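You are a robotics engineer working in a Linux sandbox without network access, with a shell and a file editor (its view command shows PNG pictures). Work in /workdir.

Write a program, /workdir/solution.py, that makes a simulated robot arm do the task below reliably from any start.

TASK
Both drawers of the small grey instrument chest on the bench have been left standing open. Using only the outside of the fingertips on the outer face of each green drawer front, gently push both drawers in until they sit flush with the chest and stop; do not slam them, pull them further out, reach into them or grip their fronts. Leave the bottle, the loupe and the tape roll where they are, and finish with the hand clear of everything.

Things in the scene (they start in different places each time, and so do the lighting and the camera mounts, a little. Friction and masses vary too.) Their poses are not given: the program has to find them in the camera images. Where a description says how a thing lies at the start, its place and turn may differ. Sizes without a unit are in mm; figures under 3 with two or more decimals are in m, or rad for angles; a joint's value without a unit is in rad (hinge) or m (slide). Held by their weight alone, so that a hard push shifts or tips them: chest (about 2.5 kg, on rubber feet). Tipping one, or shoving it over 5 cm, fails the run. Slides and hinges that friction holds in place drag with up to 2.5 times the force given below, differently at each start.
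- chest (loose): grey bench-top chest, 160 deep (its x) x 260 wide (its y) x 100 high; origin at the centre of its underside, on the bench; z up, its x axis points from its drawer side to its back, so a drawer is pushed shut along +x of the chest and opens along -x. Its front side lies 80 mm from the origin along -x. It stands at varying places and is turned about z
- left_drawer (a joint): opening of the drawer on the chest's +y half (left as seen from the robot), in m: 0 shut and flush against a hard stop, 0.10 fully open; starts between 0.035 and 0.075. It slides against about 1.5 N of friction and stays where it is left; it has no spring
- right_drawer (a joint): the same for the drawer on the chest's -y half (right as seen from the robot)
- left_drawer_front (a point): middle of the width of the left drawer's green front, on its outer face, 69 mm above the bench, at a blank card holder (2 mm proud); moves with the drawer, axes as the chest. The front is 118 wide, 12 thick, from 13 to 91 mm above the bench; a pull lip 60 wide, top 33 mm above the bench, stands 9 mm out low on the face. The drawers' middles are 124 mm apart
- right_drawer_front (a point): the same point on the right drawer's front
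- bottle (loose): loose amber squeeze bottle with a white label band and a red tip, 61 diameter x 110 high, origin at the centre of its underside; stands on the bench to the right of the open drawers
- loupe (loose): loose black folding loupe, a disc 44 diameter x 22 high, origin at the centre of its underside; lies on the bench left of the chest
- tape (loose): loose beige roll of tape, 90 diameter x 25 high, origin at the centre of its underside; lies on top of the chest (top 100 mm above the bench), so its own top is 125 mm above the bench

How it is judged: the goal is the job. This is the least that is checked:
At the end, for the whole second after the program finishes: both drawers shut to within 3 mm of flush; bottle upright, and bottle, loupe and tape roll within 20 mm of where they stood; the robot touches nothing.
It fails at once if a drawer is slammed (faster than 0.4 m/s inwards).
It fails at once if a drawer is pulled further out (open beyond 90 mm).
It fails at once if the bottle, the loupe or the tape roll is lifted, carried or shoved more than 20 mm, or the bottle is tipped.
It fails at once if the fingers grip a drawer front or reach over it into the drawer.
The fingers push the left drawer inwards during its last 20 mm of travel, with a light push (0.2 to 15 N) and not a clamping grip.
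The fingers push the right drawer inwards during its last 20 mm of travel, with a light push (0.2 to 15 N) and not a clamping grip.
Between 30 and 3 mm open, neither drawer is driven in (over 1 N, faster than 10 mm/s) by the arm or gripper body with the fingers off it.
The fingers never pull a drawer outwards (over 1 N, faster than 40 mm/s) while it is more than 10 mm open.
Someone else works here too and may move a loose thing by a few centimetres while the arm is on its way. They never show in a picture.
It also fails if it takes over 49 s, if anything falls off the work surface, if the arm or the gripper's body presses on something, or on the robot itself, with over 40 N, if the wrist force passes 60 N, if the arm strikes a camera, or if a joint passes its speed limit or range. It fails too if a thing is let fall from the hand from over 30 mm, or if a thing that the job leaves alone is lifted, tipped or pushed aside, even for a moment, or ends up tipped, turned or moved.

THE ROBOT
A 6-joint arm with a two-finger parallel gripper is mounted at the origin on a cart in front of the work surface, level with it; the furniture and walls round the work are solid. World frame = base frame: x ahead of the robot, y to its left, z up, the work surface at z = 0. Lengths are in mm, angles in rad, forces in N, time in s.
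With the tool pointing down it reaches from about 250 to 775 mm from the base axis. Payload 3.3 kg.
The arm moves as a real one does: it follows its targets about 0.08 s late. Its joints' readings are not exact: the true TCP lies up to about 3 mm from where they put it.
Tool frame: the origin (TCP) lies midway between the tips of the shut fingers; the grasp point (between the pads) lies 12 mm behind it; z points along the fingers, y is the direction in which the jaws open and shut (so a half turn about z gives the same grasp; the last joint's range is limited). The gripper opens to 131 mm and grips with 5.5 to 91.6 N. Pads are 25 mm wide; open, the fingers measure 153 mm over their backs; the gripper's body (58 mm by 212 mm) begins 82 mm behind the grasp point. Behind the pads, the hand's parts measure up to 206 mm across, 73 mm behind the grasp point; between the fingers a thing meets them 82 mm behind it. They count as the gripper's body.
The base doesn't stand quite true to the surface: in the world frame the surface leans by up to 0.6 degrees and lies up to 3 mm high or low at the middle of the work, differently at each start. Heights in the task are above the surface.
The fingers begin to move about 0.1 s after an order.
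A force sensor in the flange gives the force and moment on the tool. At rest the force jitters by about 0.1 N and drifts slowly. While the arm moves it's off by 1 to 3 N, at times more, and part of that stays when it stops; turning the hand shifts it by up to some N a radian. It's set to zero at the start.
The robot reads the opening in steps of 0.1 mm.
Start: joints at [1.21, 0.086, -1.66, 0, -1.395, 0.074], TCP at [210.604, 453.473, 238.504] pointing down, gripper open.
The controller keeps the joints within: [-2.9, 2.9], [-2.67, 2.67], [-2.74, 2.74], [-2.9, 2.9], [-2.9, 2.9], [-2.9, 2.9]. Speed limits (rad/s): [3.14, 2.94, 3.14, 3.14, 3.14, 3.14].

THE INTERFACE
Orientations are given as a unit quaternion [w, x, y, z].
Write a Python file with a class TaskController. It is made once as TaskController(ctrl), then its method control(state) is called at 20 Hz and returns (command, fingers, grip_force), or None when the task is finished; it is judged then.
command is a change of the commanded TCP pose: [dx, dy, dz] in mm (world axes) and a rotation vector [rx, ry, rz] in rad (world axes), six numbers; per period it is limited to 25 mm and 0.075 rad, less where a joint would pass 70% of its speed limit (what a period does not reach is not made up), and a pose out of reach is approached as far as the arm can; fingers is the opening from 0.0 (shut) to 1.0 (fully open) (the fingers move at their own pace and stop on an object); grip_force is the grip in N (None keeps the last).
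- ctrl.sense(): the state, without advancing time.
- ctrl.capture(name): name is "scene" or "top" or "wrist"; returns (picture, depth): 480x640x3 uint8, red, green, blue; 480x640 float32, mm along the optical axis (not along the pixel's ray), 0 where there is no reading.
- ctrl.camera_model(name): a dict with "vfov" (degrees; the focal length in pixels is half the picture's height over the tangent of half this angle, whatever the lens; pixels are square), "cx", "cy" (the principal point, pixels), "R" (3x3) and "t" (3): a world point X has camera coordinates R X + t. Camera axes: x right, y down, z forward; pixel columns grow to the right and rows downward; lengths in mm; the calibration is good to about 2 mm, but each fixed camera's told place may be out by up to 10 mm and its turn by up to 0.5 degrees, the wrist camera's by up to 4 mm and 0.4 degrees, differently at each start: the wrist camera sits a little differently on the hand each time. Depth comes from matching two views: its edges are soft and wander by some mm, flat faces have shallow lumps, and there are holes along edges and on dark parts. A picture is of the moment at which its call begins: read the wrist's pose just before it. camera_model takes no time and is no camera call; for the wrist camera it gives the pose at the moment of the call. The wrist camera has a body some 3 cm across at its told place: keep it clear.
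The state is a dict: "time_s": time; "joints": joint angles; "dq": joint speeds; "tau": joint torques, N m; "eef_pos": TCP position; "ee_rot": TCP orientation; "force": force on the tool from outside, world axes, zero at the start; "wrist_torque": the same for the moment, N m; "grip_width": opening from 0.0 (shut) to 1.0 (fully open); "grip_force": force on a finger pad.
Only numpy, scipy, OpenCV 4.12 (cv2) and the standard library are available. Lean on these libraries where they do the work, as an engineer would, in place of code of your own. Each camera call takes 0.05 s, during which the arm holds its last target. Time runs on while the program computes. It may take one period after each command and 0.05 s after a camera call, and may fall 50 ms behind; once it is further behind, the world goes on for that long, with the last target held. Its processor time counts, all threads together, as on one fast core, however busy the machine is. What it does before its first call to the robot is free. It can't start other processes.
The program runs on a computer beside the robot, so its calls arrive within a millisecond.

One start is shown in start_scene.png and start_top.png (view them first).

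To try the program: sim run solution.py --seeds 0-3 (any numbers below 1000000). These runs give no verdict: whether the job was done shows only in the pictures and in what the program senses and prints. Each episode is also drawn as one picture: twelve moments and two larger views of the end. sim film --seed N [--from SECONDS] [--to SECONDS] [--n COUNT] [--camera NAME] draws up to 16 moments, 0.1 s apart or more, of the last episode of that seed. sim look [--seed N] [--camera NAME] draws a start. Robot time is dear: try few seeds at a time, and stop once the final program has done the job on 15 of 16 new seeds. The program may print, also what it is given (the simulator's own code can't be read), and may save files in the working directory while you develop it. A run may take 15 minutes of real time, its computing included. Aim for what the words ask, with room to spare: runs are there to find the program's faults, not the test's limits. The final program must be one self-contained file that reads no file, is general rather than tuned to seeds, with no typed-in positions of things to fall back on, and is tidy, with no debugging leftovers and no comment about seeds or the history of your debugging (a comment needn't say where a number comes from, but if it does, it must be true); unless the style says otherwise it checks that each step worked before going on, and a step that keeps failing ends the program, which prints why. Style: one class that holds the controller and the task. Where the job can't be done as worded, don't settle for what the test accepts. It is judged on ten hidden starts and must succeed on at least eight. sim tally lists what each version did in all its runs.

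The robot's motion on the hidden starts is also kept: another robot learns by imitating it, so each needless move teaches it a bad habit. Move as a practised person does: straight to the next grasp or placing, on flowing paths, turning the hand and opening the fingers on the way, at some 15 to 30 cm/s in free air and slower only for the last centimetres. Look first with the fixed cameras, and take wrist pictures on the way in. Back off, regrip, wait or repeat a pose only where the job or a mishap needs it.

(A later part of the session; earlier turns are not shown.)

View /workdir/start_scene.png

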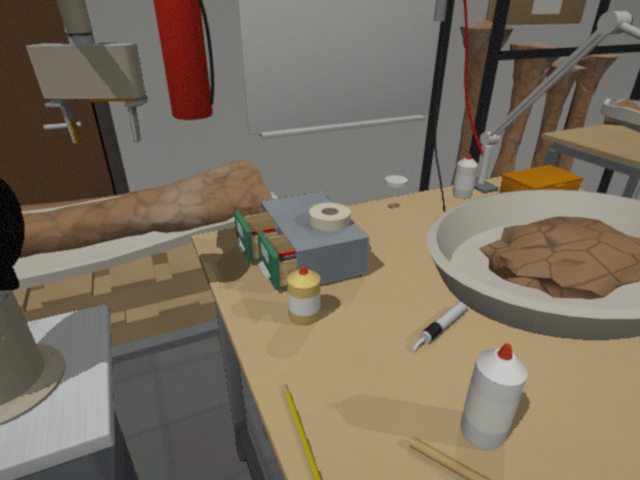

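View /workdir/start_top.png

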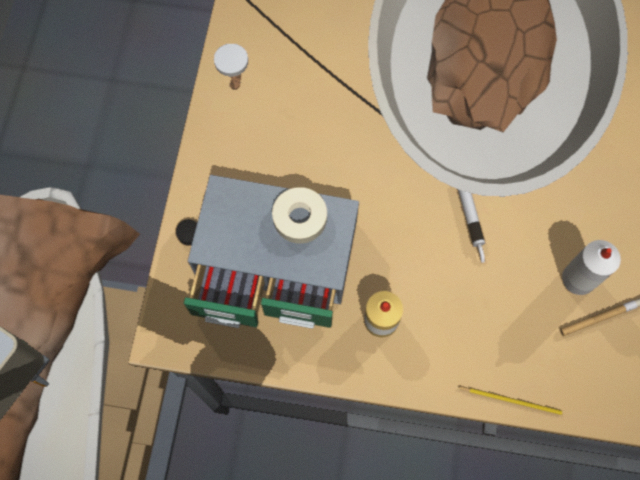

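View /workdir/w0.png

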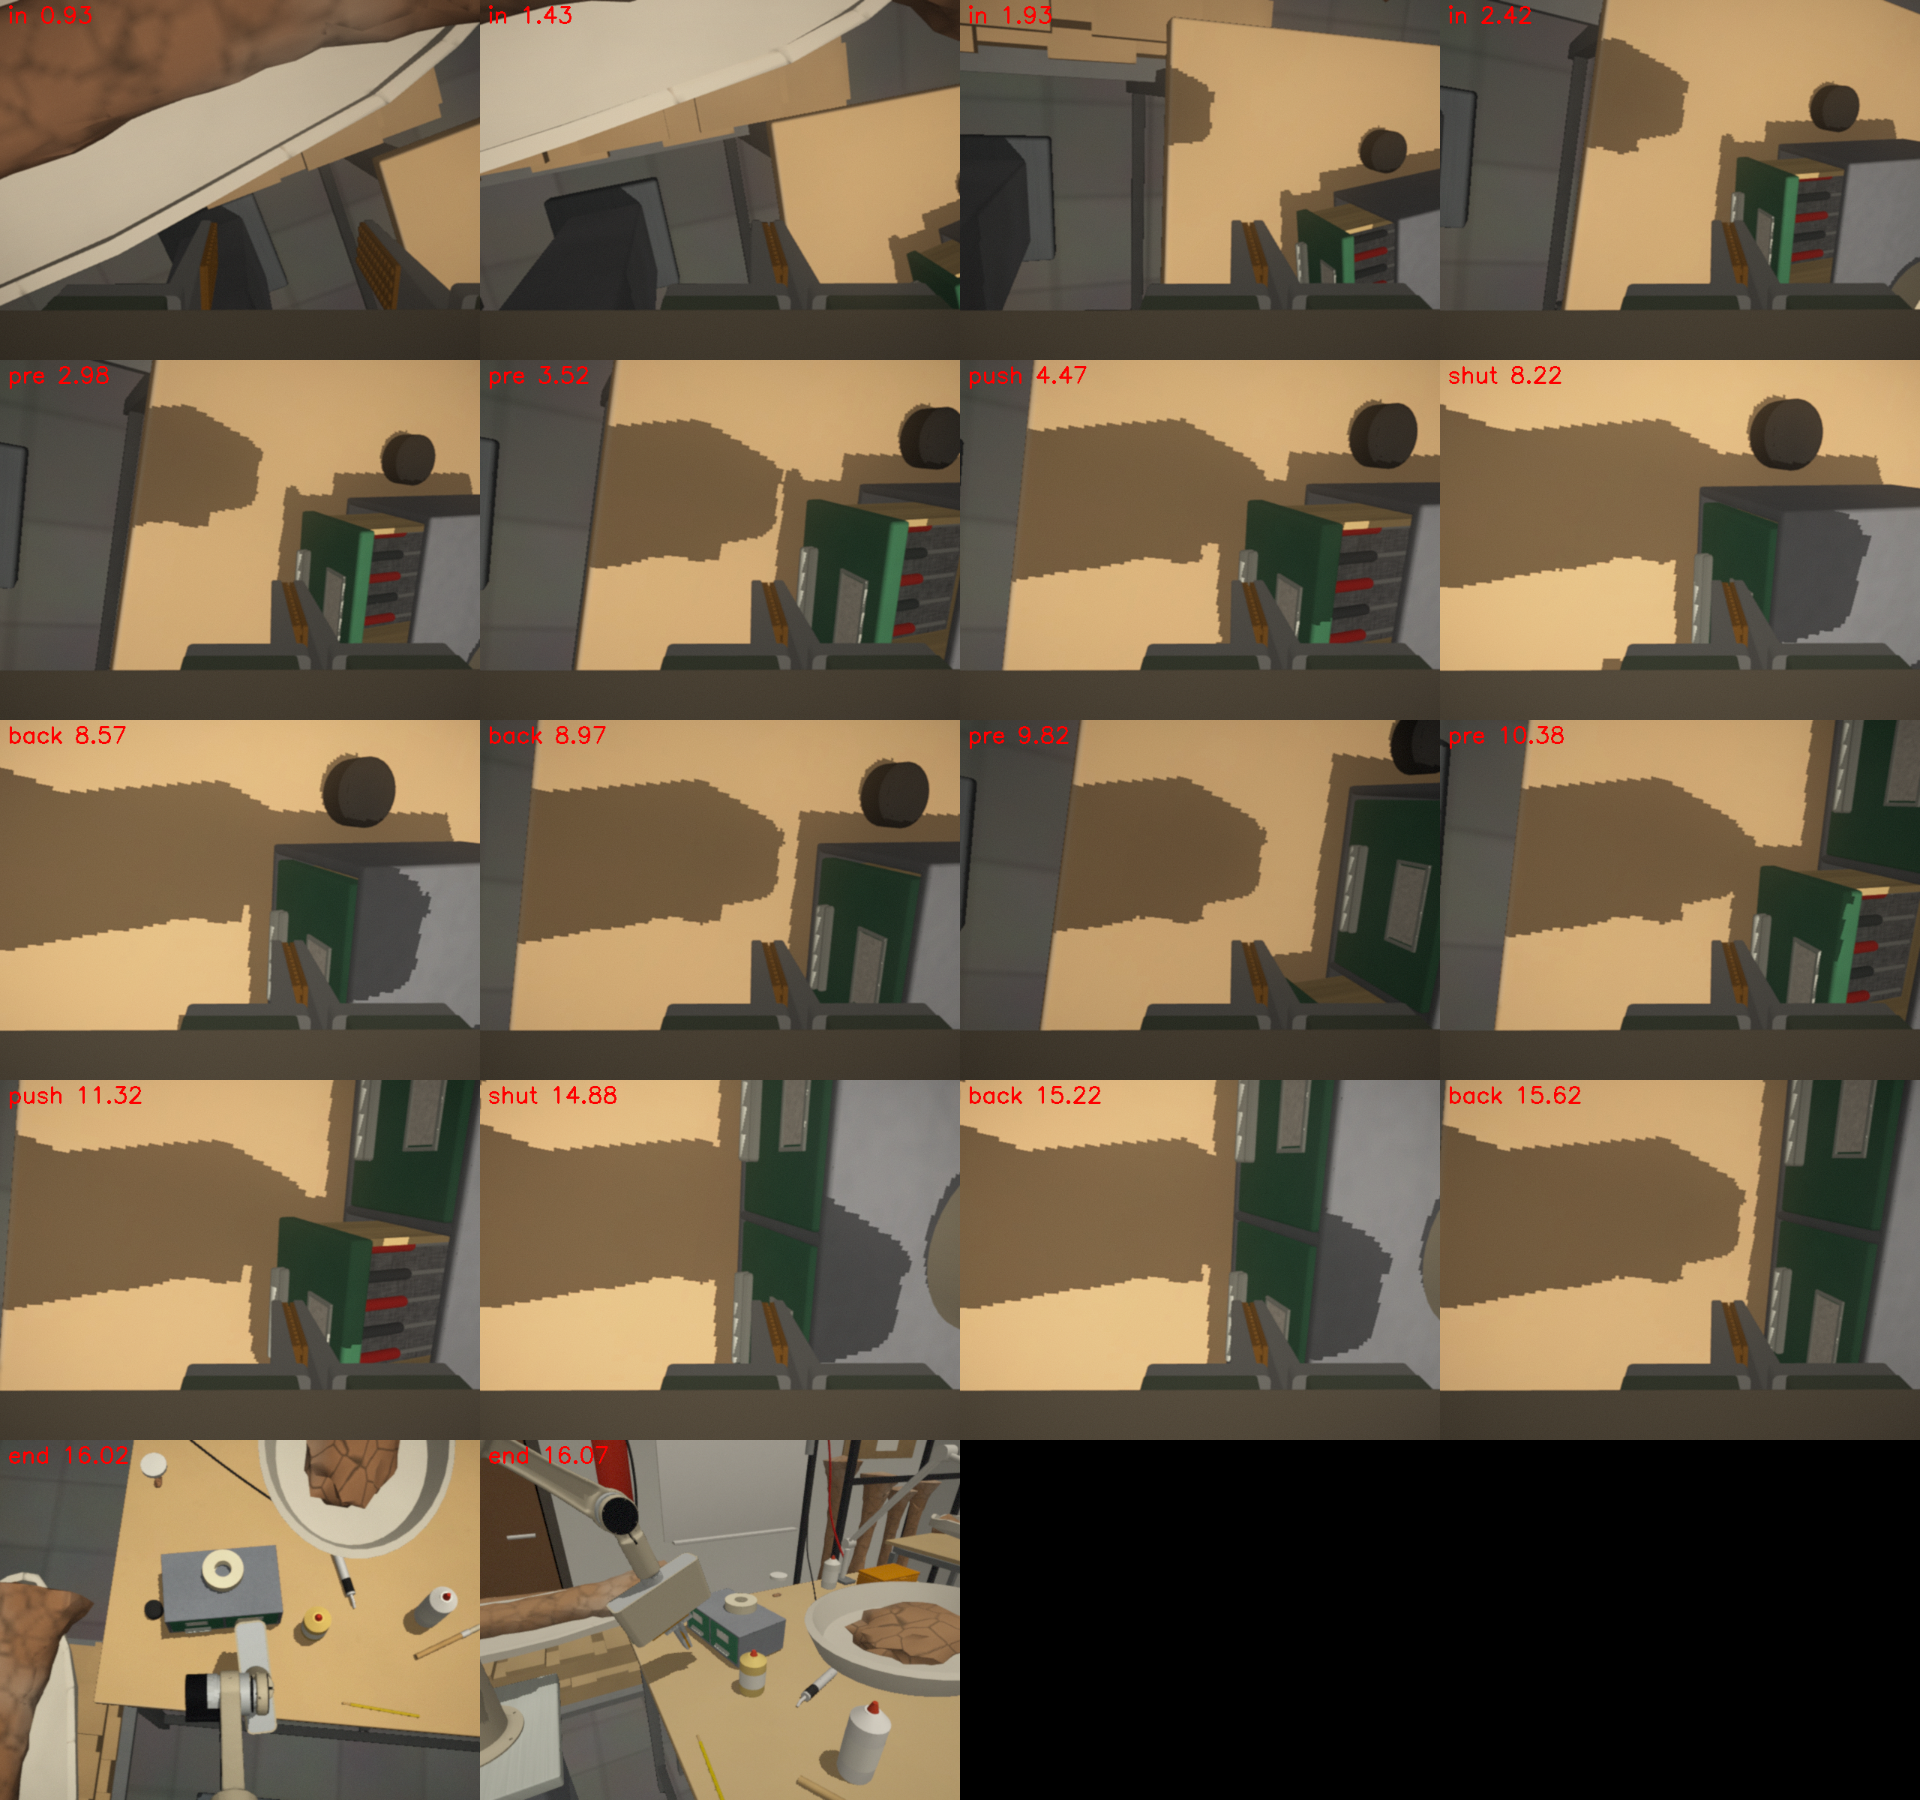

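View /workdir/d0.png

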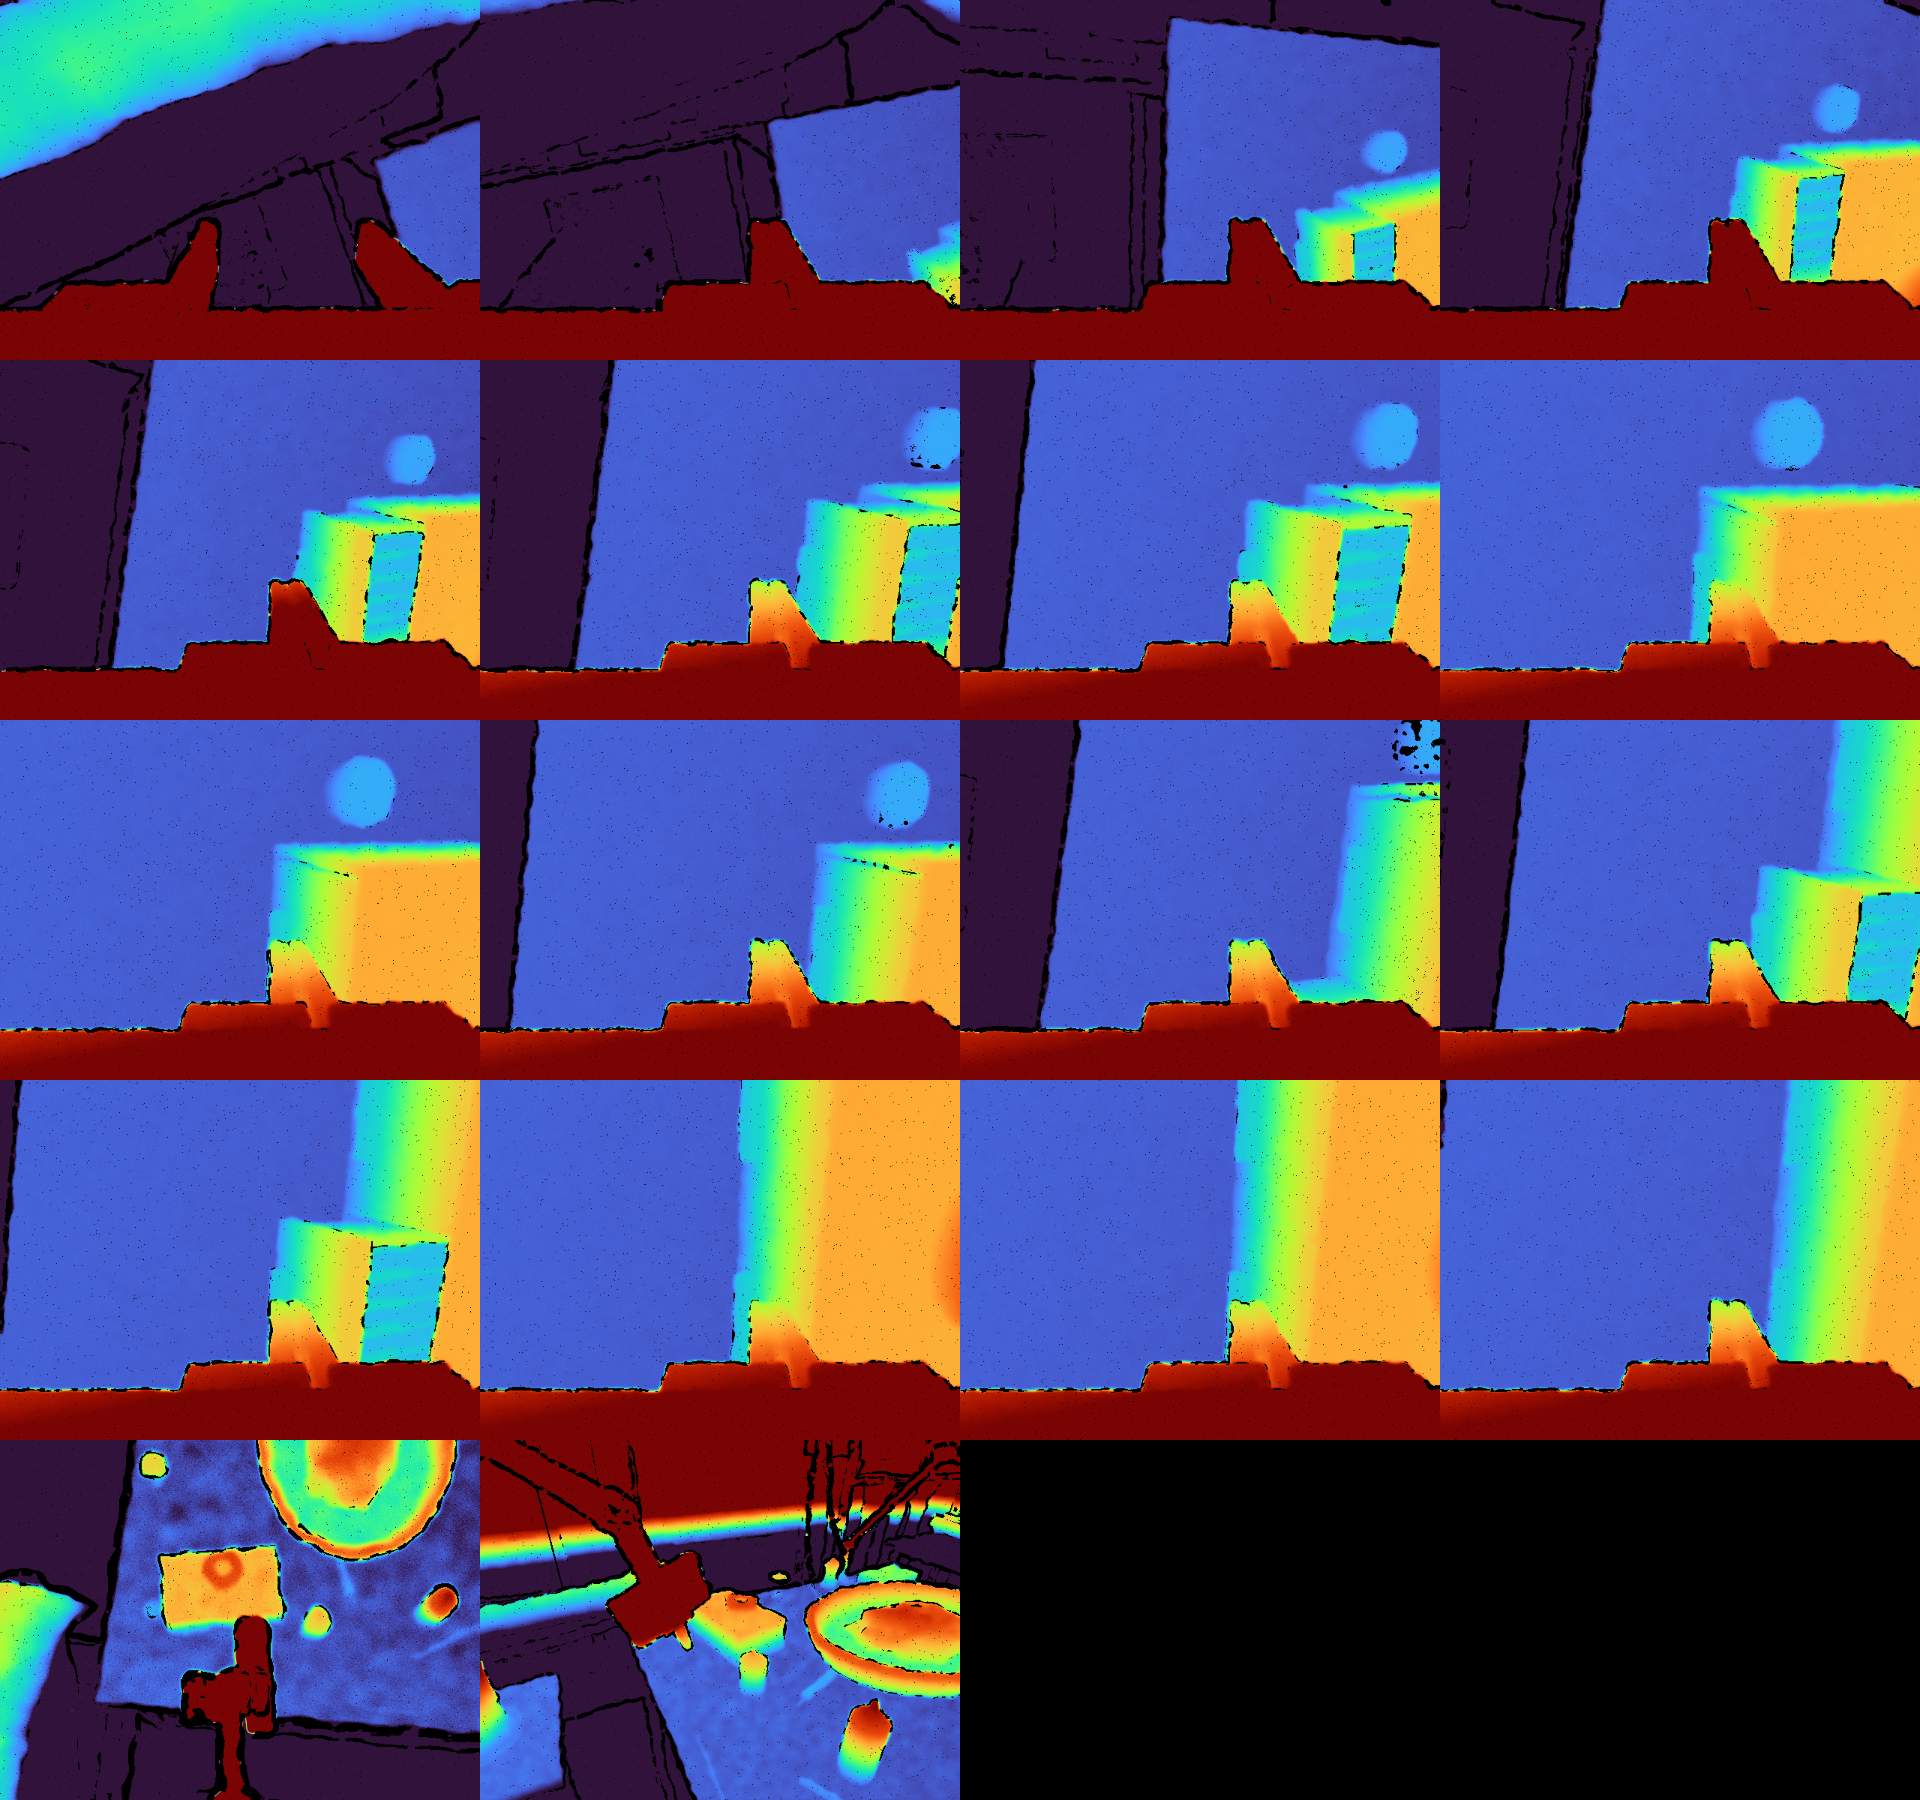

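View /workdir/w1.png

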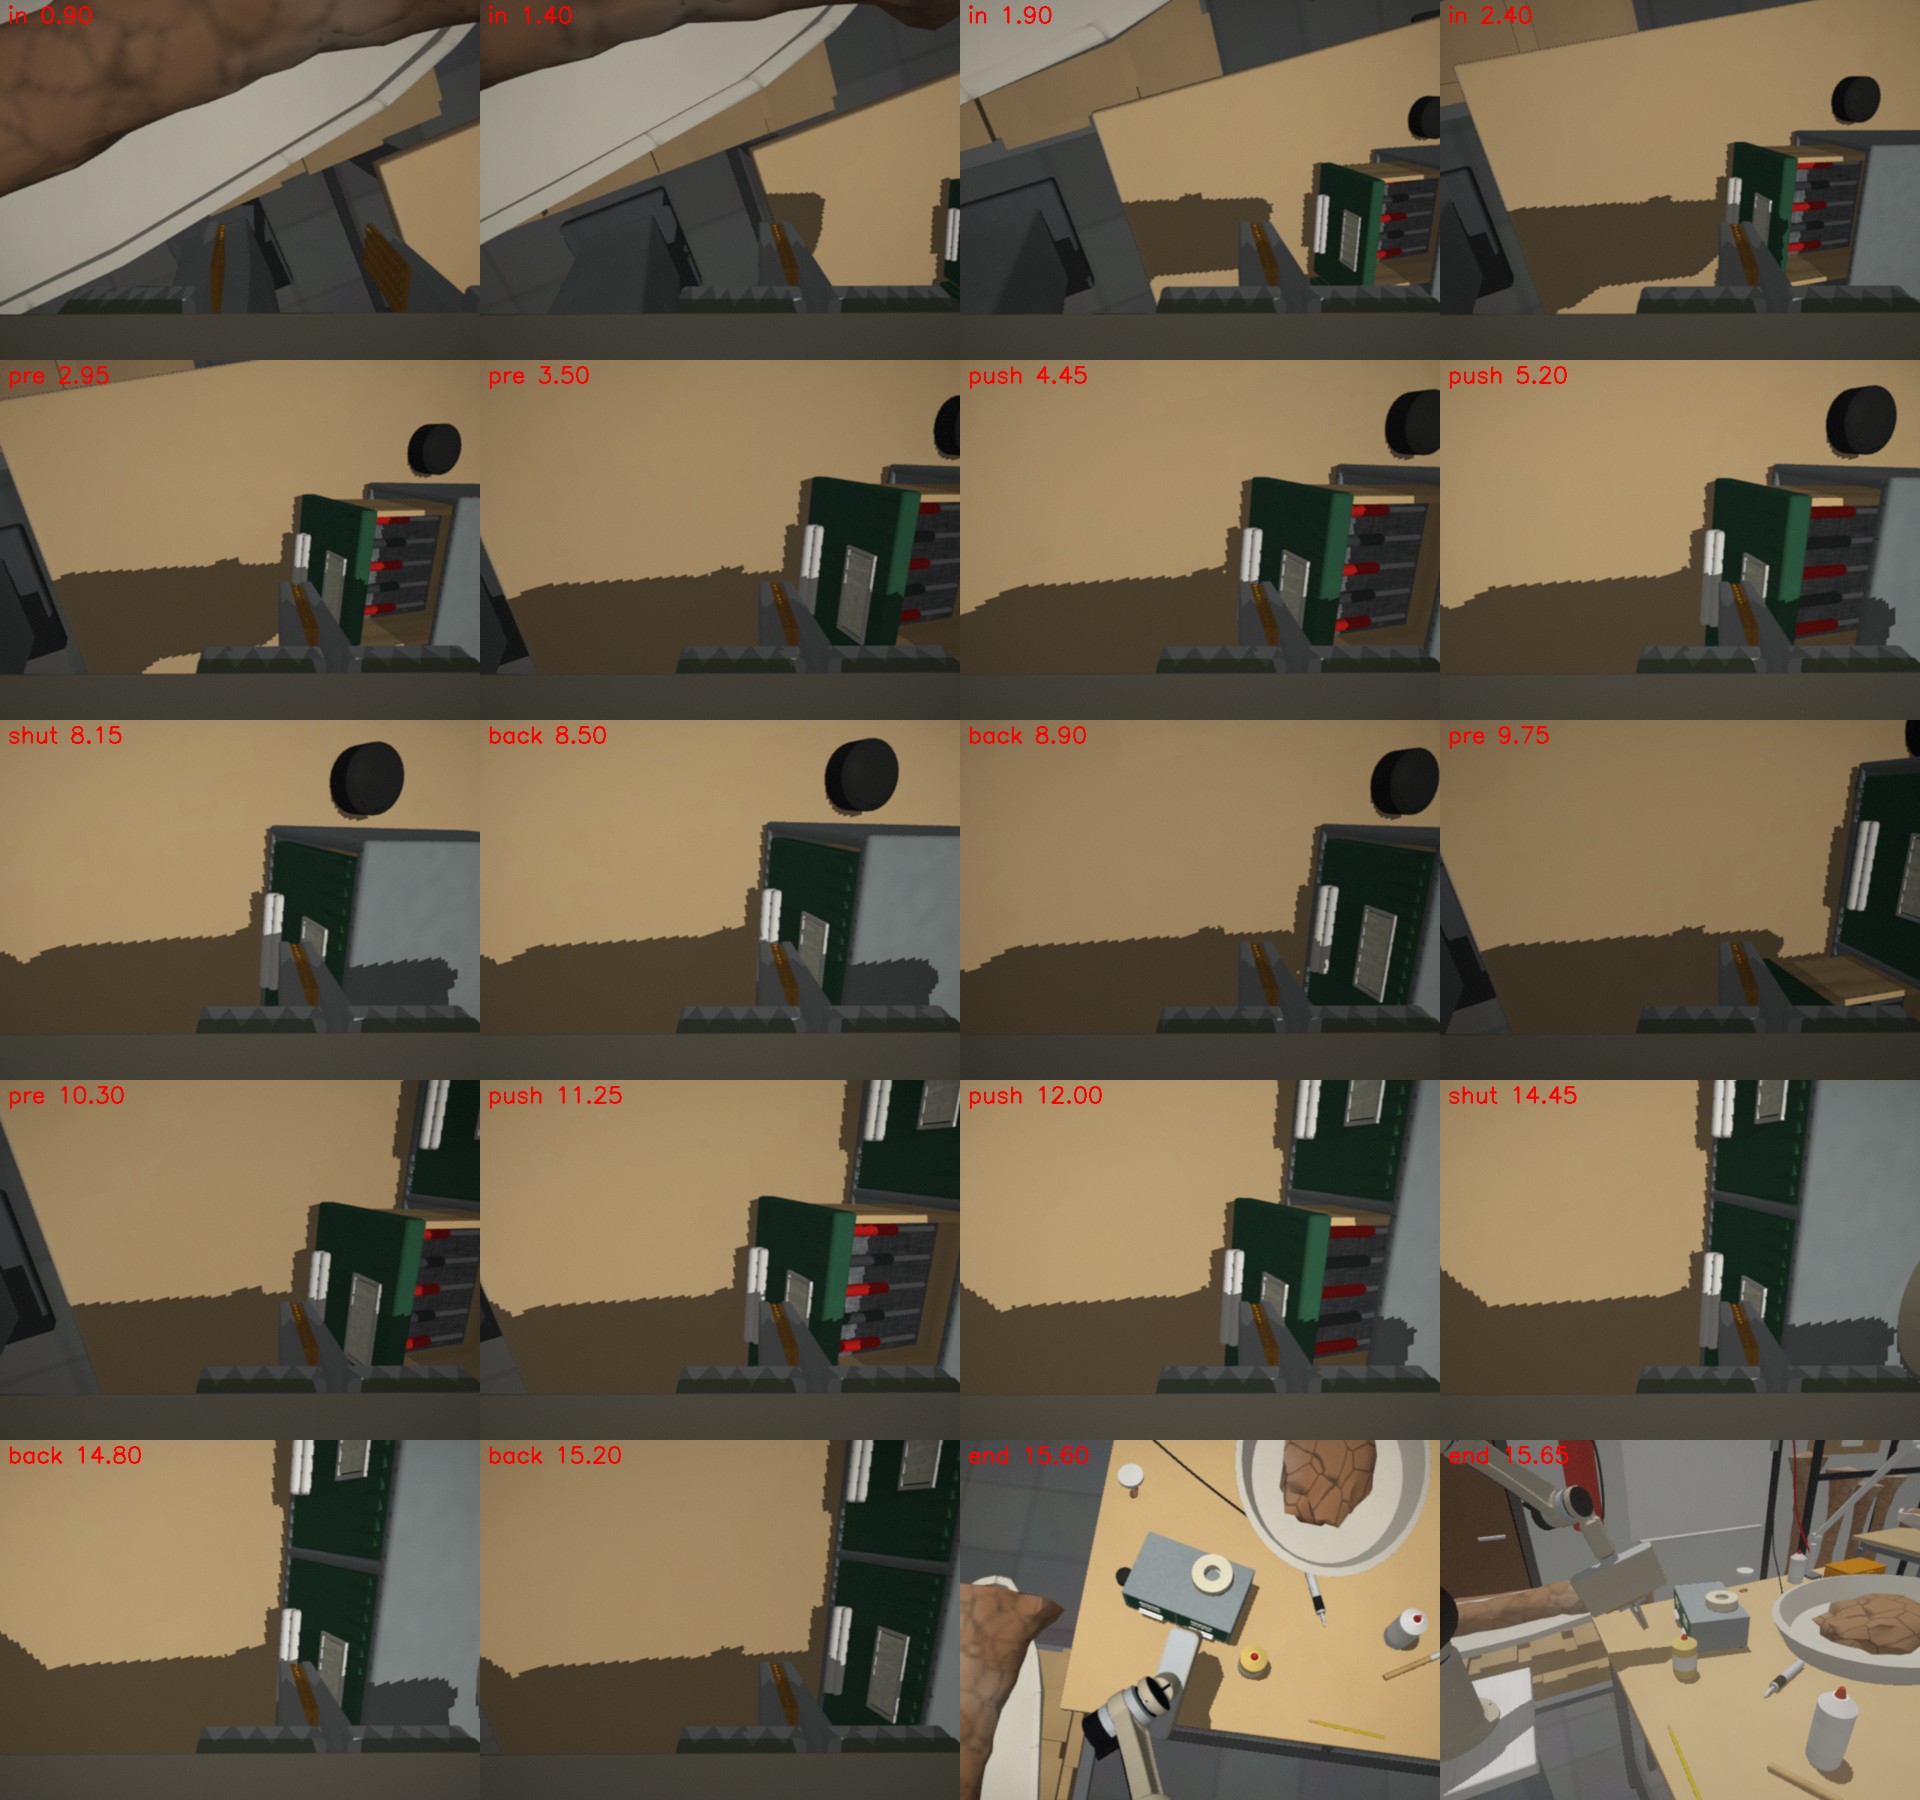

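```bash
cd /workdir; cat > prof.py <<'E'
import pickle,glob,cv2,numpy as np,exp1
from scipy.spatial.transform import Rotation as Ro
rows=[]
for j,f in enumerate(sorted(glob.glob('data/e_*'))):
    log,pics=pickle.load(open(f,'rb'));C,R,o=exp1.top(*pics[0][3:]);ims=[]
    sel=[p for p in pics if p[1] in('push','shut')]
    for n,tag,st,m,im,d in (sel[0],sel[1 if j==0 else 2],sel[-2],sel[-1]):
        P=(exp1.cloud(m,d)-C)@R;t=(st['eef_pos']-C)@R
        k=(d>0)&(abs(P[...,1]-t[1]-30)<8)
        c=np.full((500,480,3),255,'uint8')
        for p,col in zip(P[k],im[k]):
            cv2.circle(c,(int((p[0]+170)*4),int(480-p[2]*4)),1,[int(min(255,2*v)*.8) for v in col[::-1]],-1)
        ims.append(c)
        g=k&(P[...,2]>40)&(P[...,2]<80)&(P[...,0]<-70)
        print(tag,t.round(1),np.median(im[g],0),im[g].std(0).round(1),'top',np.median(P[(abs(P[...,2]-100)<10)&(P[...,0]>-70)][:,2]).round(1),'bench',np.median(P[abs(P[...,2])<10][:,2]).round(1))
    rows.append(np.hstack(ims))
    n,tag,st,m,im,d=sel[0];q=st['ee_rot'];T=(exp1.cloud(m,d)-st['eef_pos'])@Ro.from_quat(q[[1,2,3,0]]).as_matrix()
    for z in(-60,-40,-20,-8,-3):
        k=(abs(T[...,2]-z)<2)&(abs(T[...,1])<25)&(abs(T[...,0])<25)&(d>0);print(z,np.percentile(T[k][:,:2],[2,98],axis=0).T.round(1).tolist())
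cv2.imwrite('a.png',np.vstack(rows))
E
python3 prof.py
```

View /workdir/a.png

```text
top [621.4 125.5] 11.0 159.49830627441406 252.28070068359375 [50.3 54.4] [-0.01167765  0.00574748  1.79289408]
push [-150.3   62.    66.3] [36. 53. 37.] [54.2 35.9 22.3] top 97.1 bench -1.9
shut [-85.6  62.2  66.2] [35. 57. 40.] [2.5 2.2 2.1] top 97.3 bench -1.9
push [-150.7  -62.8   66.2] [36. 55. 39.] [49.2 32.4 20.3] top 97.2 bench -1.6
shut [-88.  -62.   66.2] [35. 58. 40.] [2.5 2.2 2.2] top 97.8 bench -1.7
-60 [[5.4, 12.3], [-13.5, 8.1]]
-40 [[1.6, 12.1], [-12.3, 12.2]]
-20 [[-8.6, 12.3], [-11.6, 18.9]]
-8 [[-17.1, 11.7], [-10.8, 25.0]]
-3 [[-14.6, 23.0], [-7.9, 24.9]]
top [662.5 124. ] -12.0 260.368896484375 161.16168212890625 [63.6 74.5] [-1.94338093e-03  7.31413748e-03  2.77301108e+00]
push [-170.3   62.    66.3] [17. 33. 24.] [22.8 16.1 17.8] top nan bench 3.8
shut [-90.9  62.2  66.2] [18. 35. 25.] [4.9 3.7 4. ] top 103.1 bench 3.9
push [-135.5  -62.    66.2] [20. 38. 28.] [20.7 16.1 17.3] top 102.0 bench 3.2
shut [-95.8 -61.6  66.2] [19. 37. 27.] [7.  5.2 5.8] top 102.6 bench 3.3
-60 [[7.9, 12.0], [-10.6, 12.8]]
-40 [[3.6, 11.6], [-8.4, 15.8]]
-20 [[-6.2, 11.4], [-7.8, 23.0]]
-8 [[-7.1, 23.3], [-6.5, 24.9]]
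-3 [[-5.0, 24.3], [-6.3, 24.0]]
/workdir/prof.py:12: RuntimeWarning: overflow encountered in scalar multiply
  cv2.circle(c,(int((p[0]+170)*4),int(480-p[2]*4)),1,[int(min(255,2*v)*.8) for v in col[::-1]],-1)
numpy/_core/fromnumeric.py:3860: RuntimeWarning: Mean of empty slice.
  return _methods._mean(a, axis=axis, dtype=dtype,
numpy/_core/_methods.py:144: RuntimeWarning: invalid value encountered in scalar divide
  ret = ret.dtype.type(ret / rcount)
```

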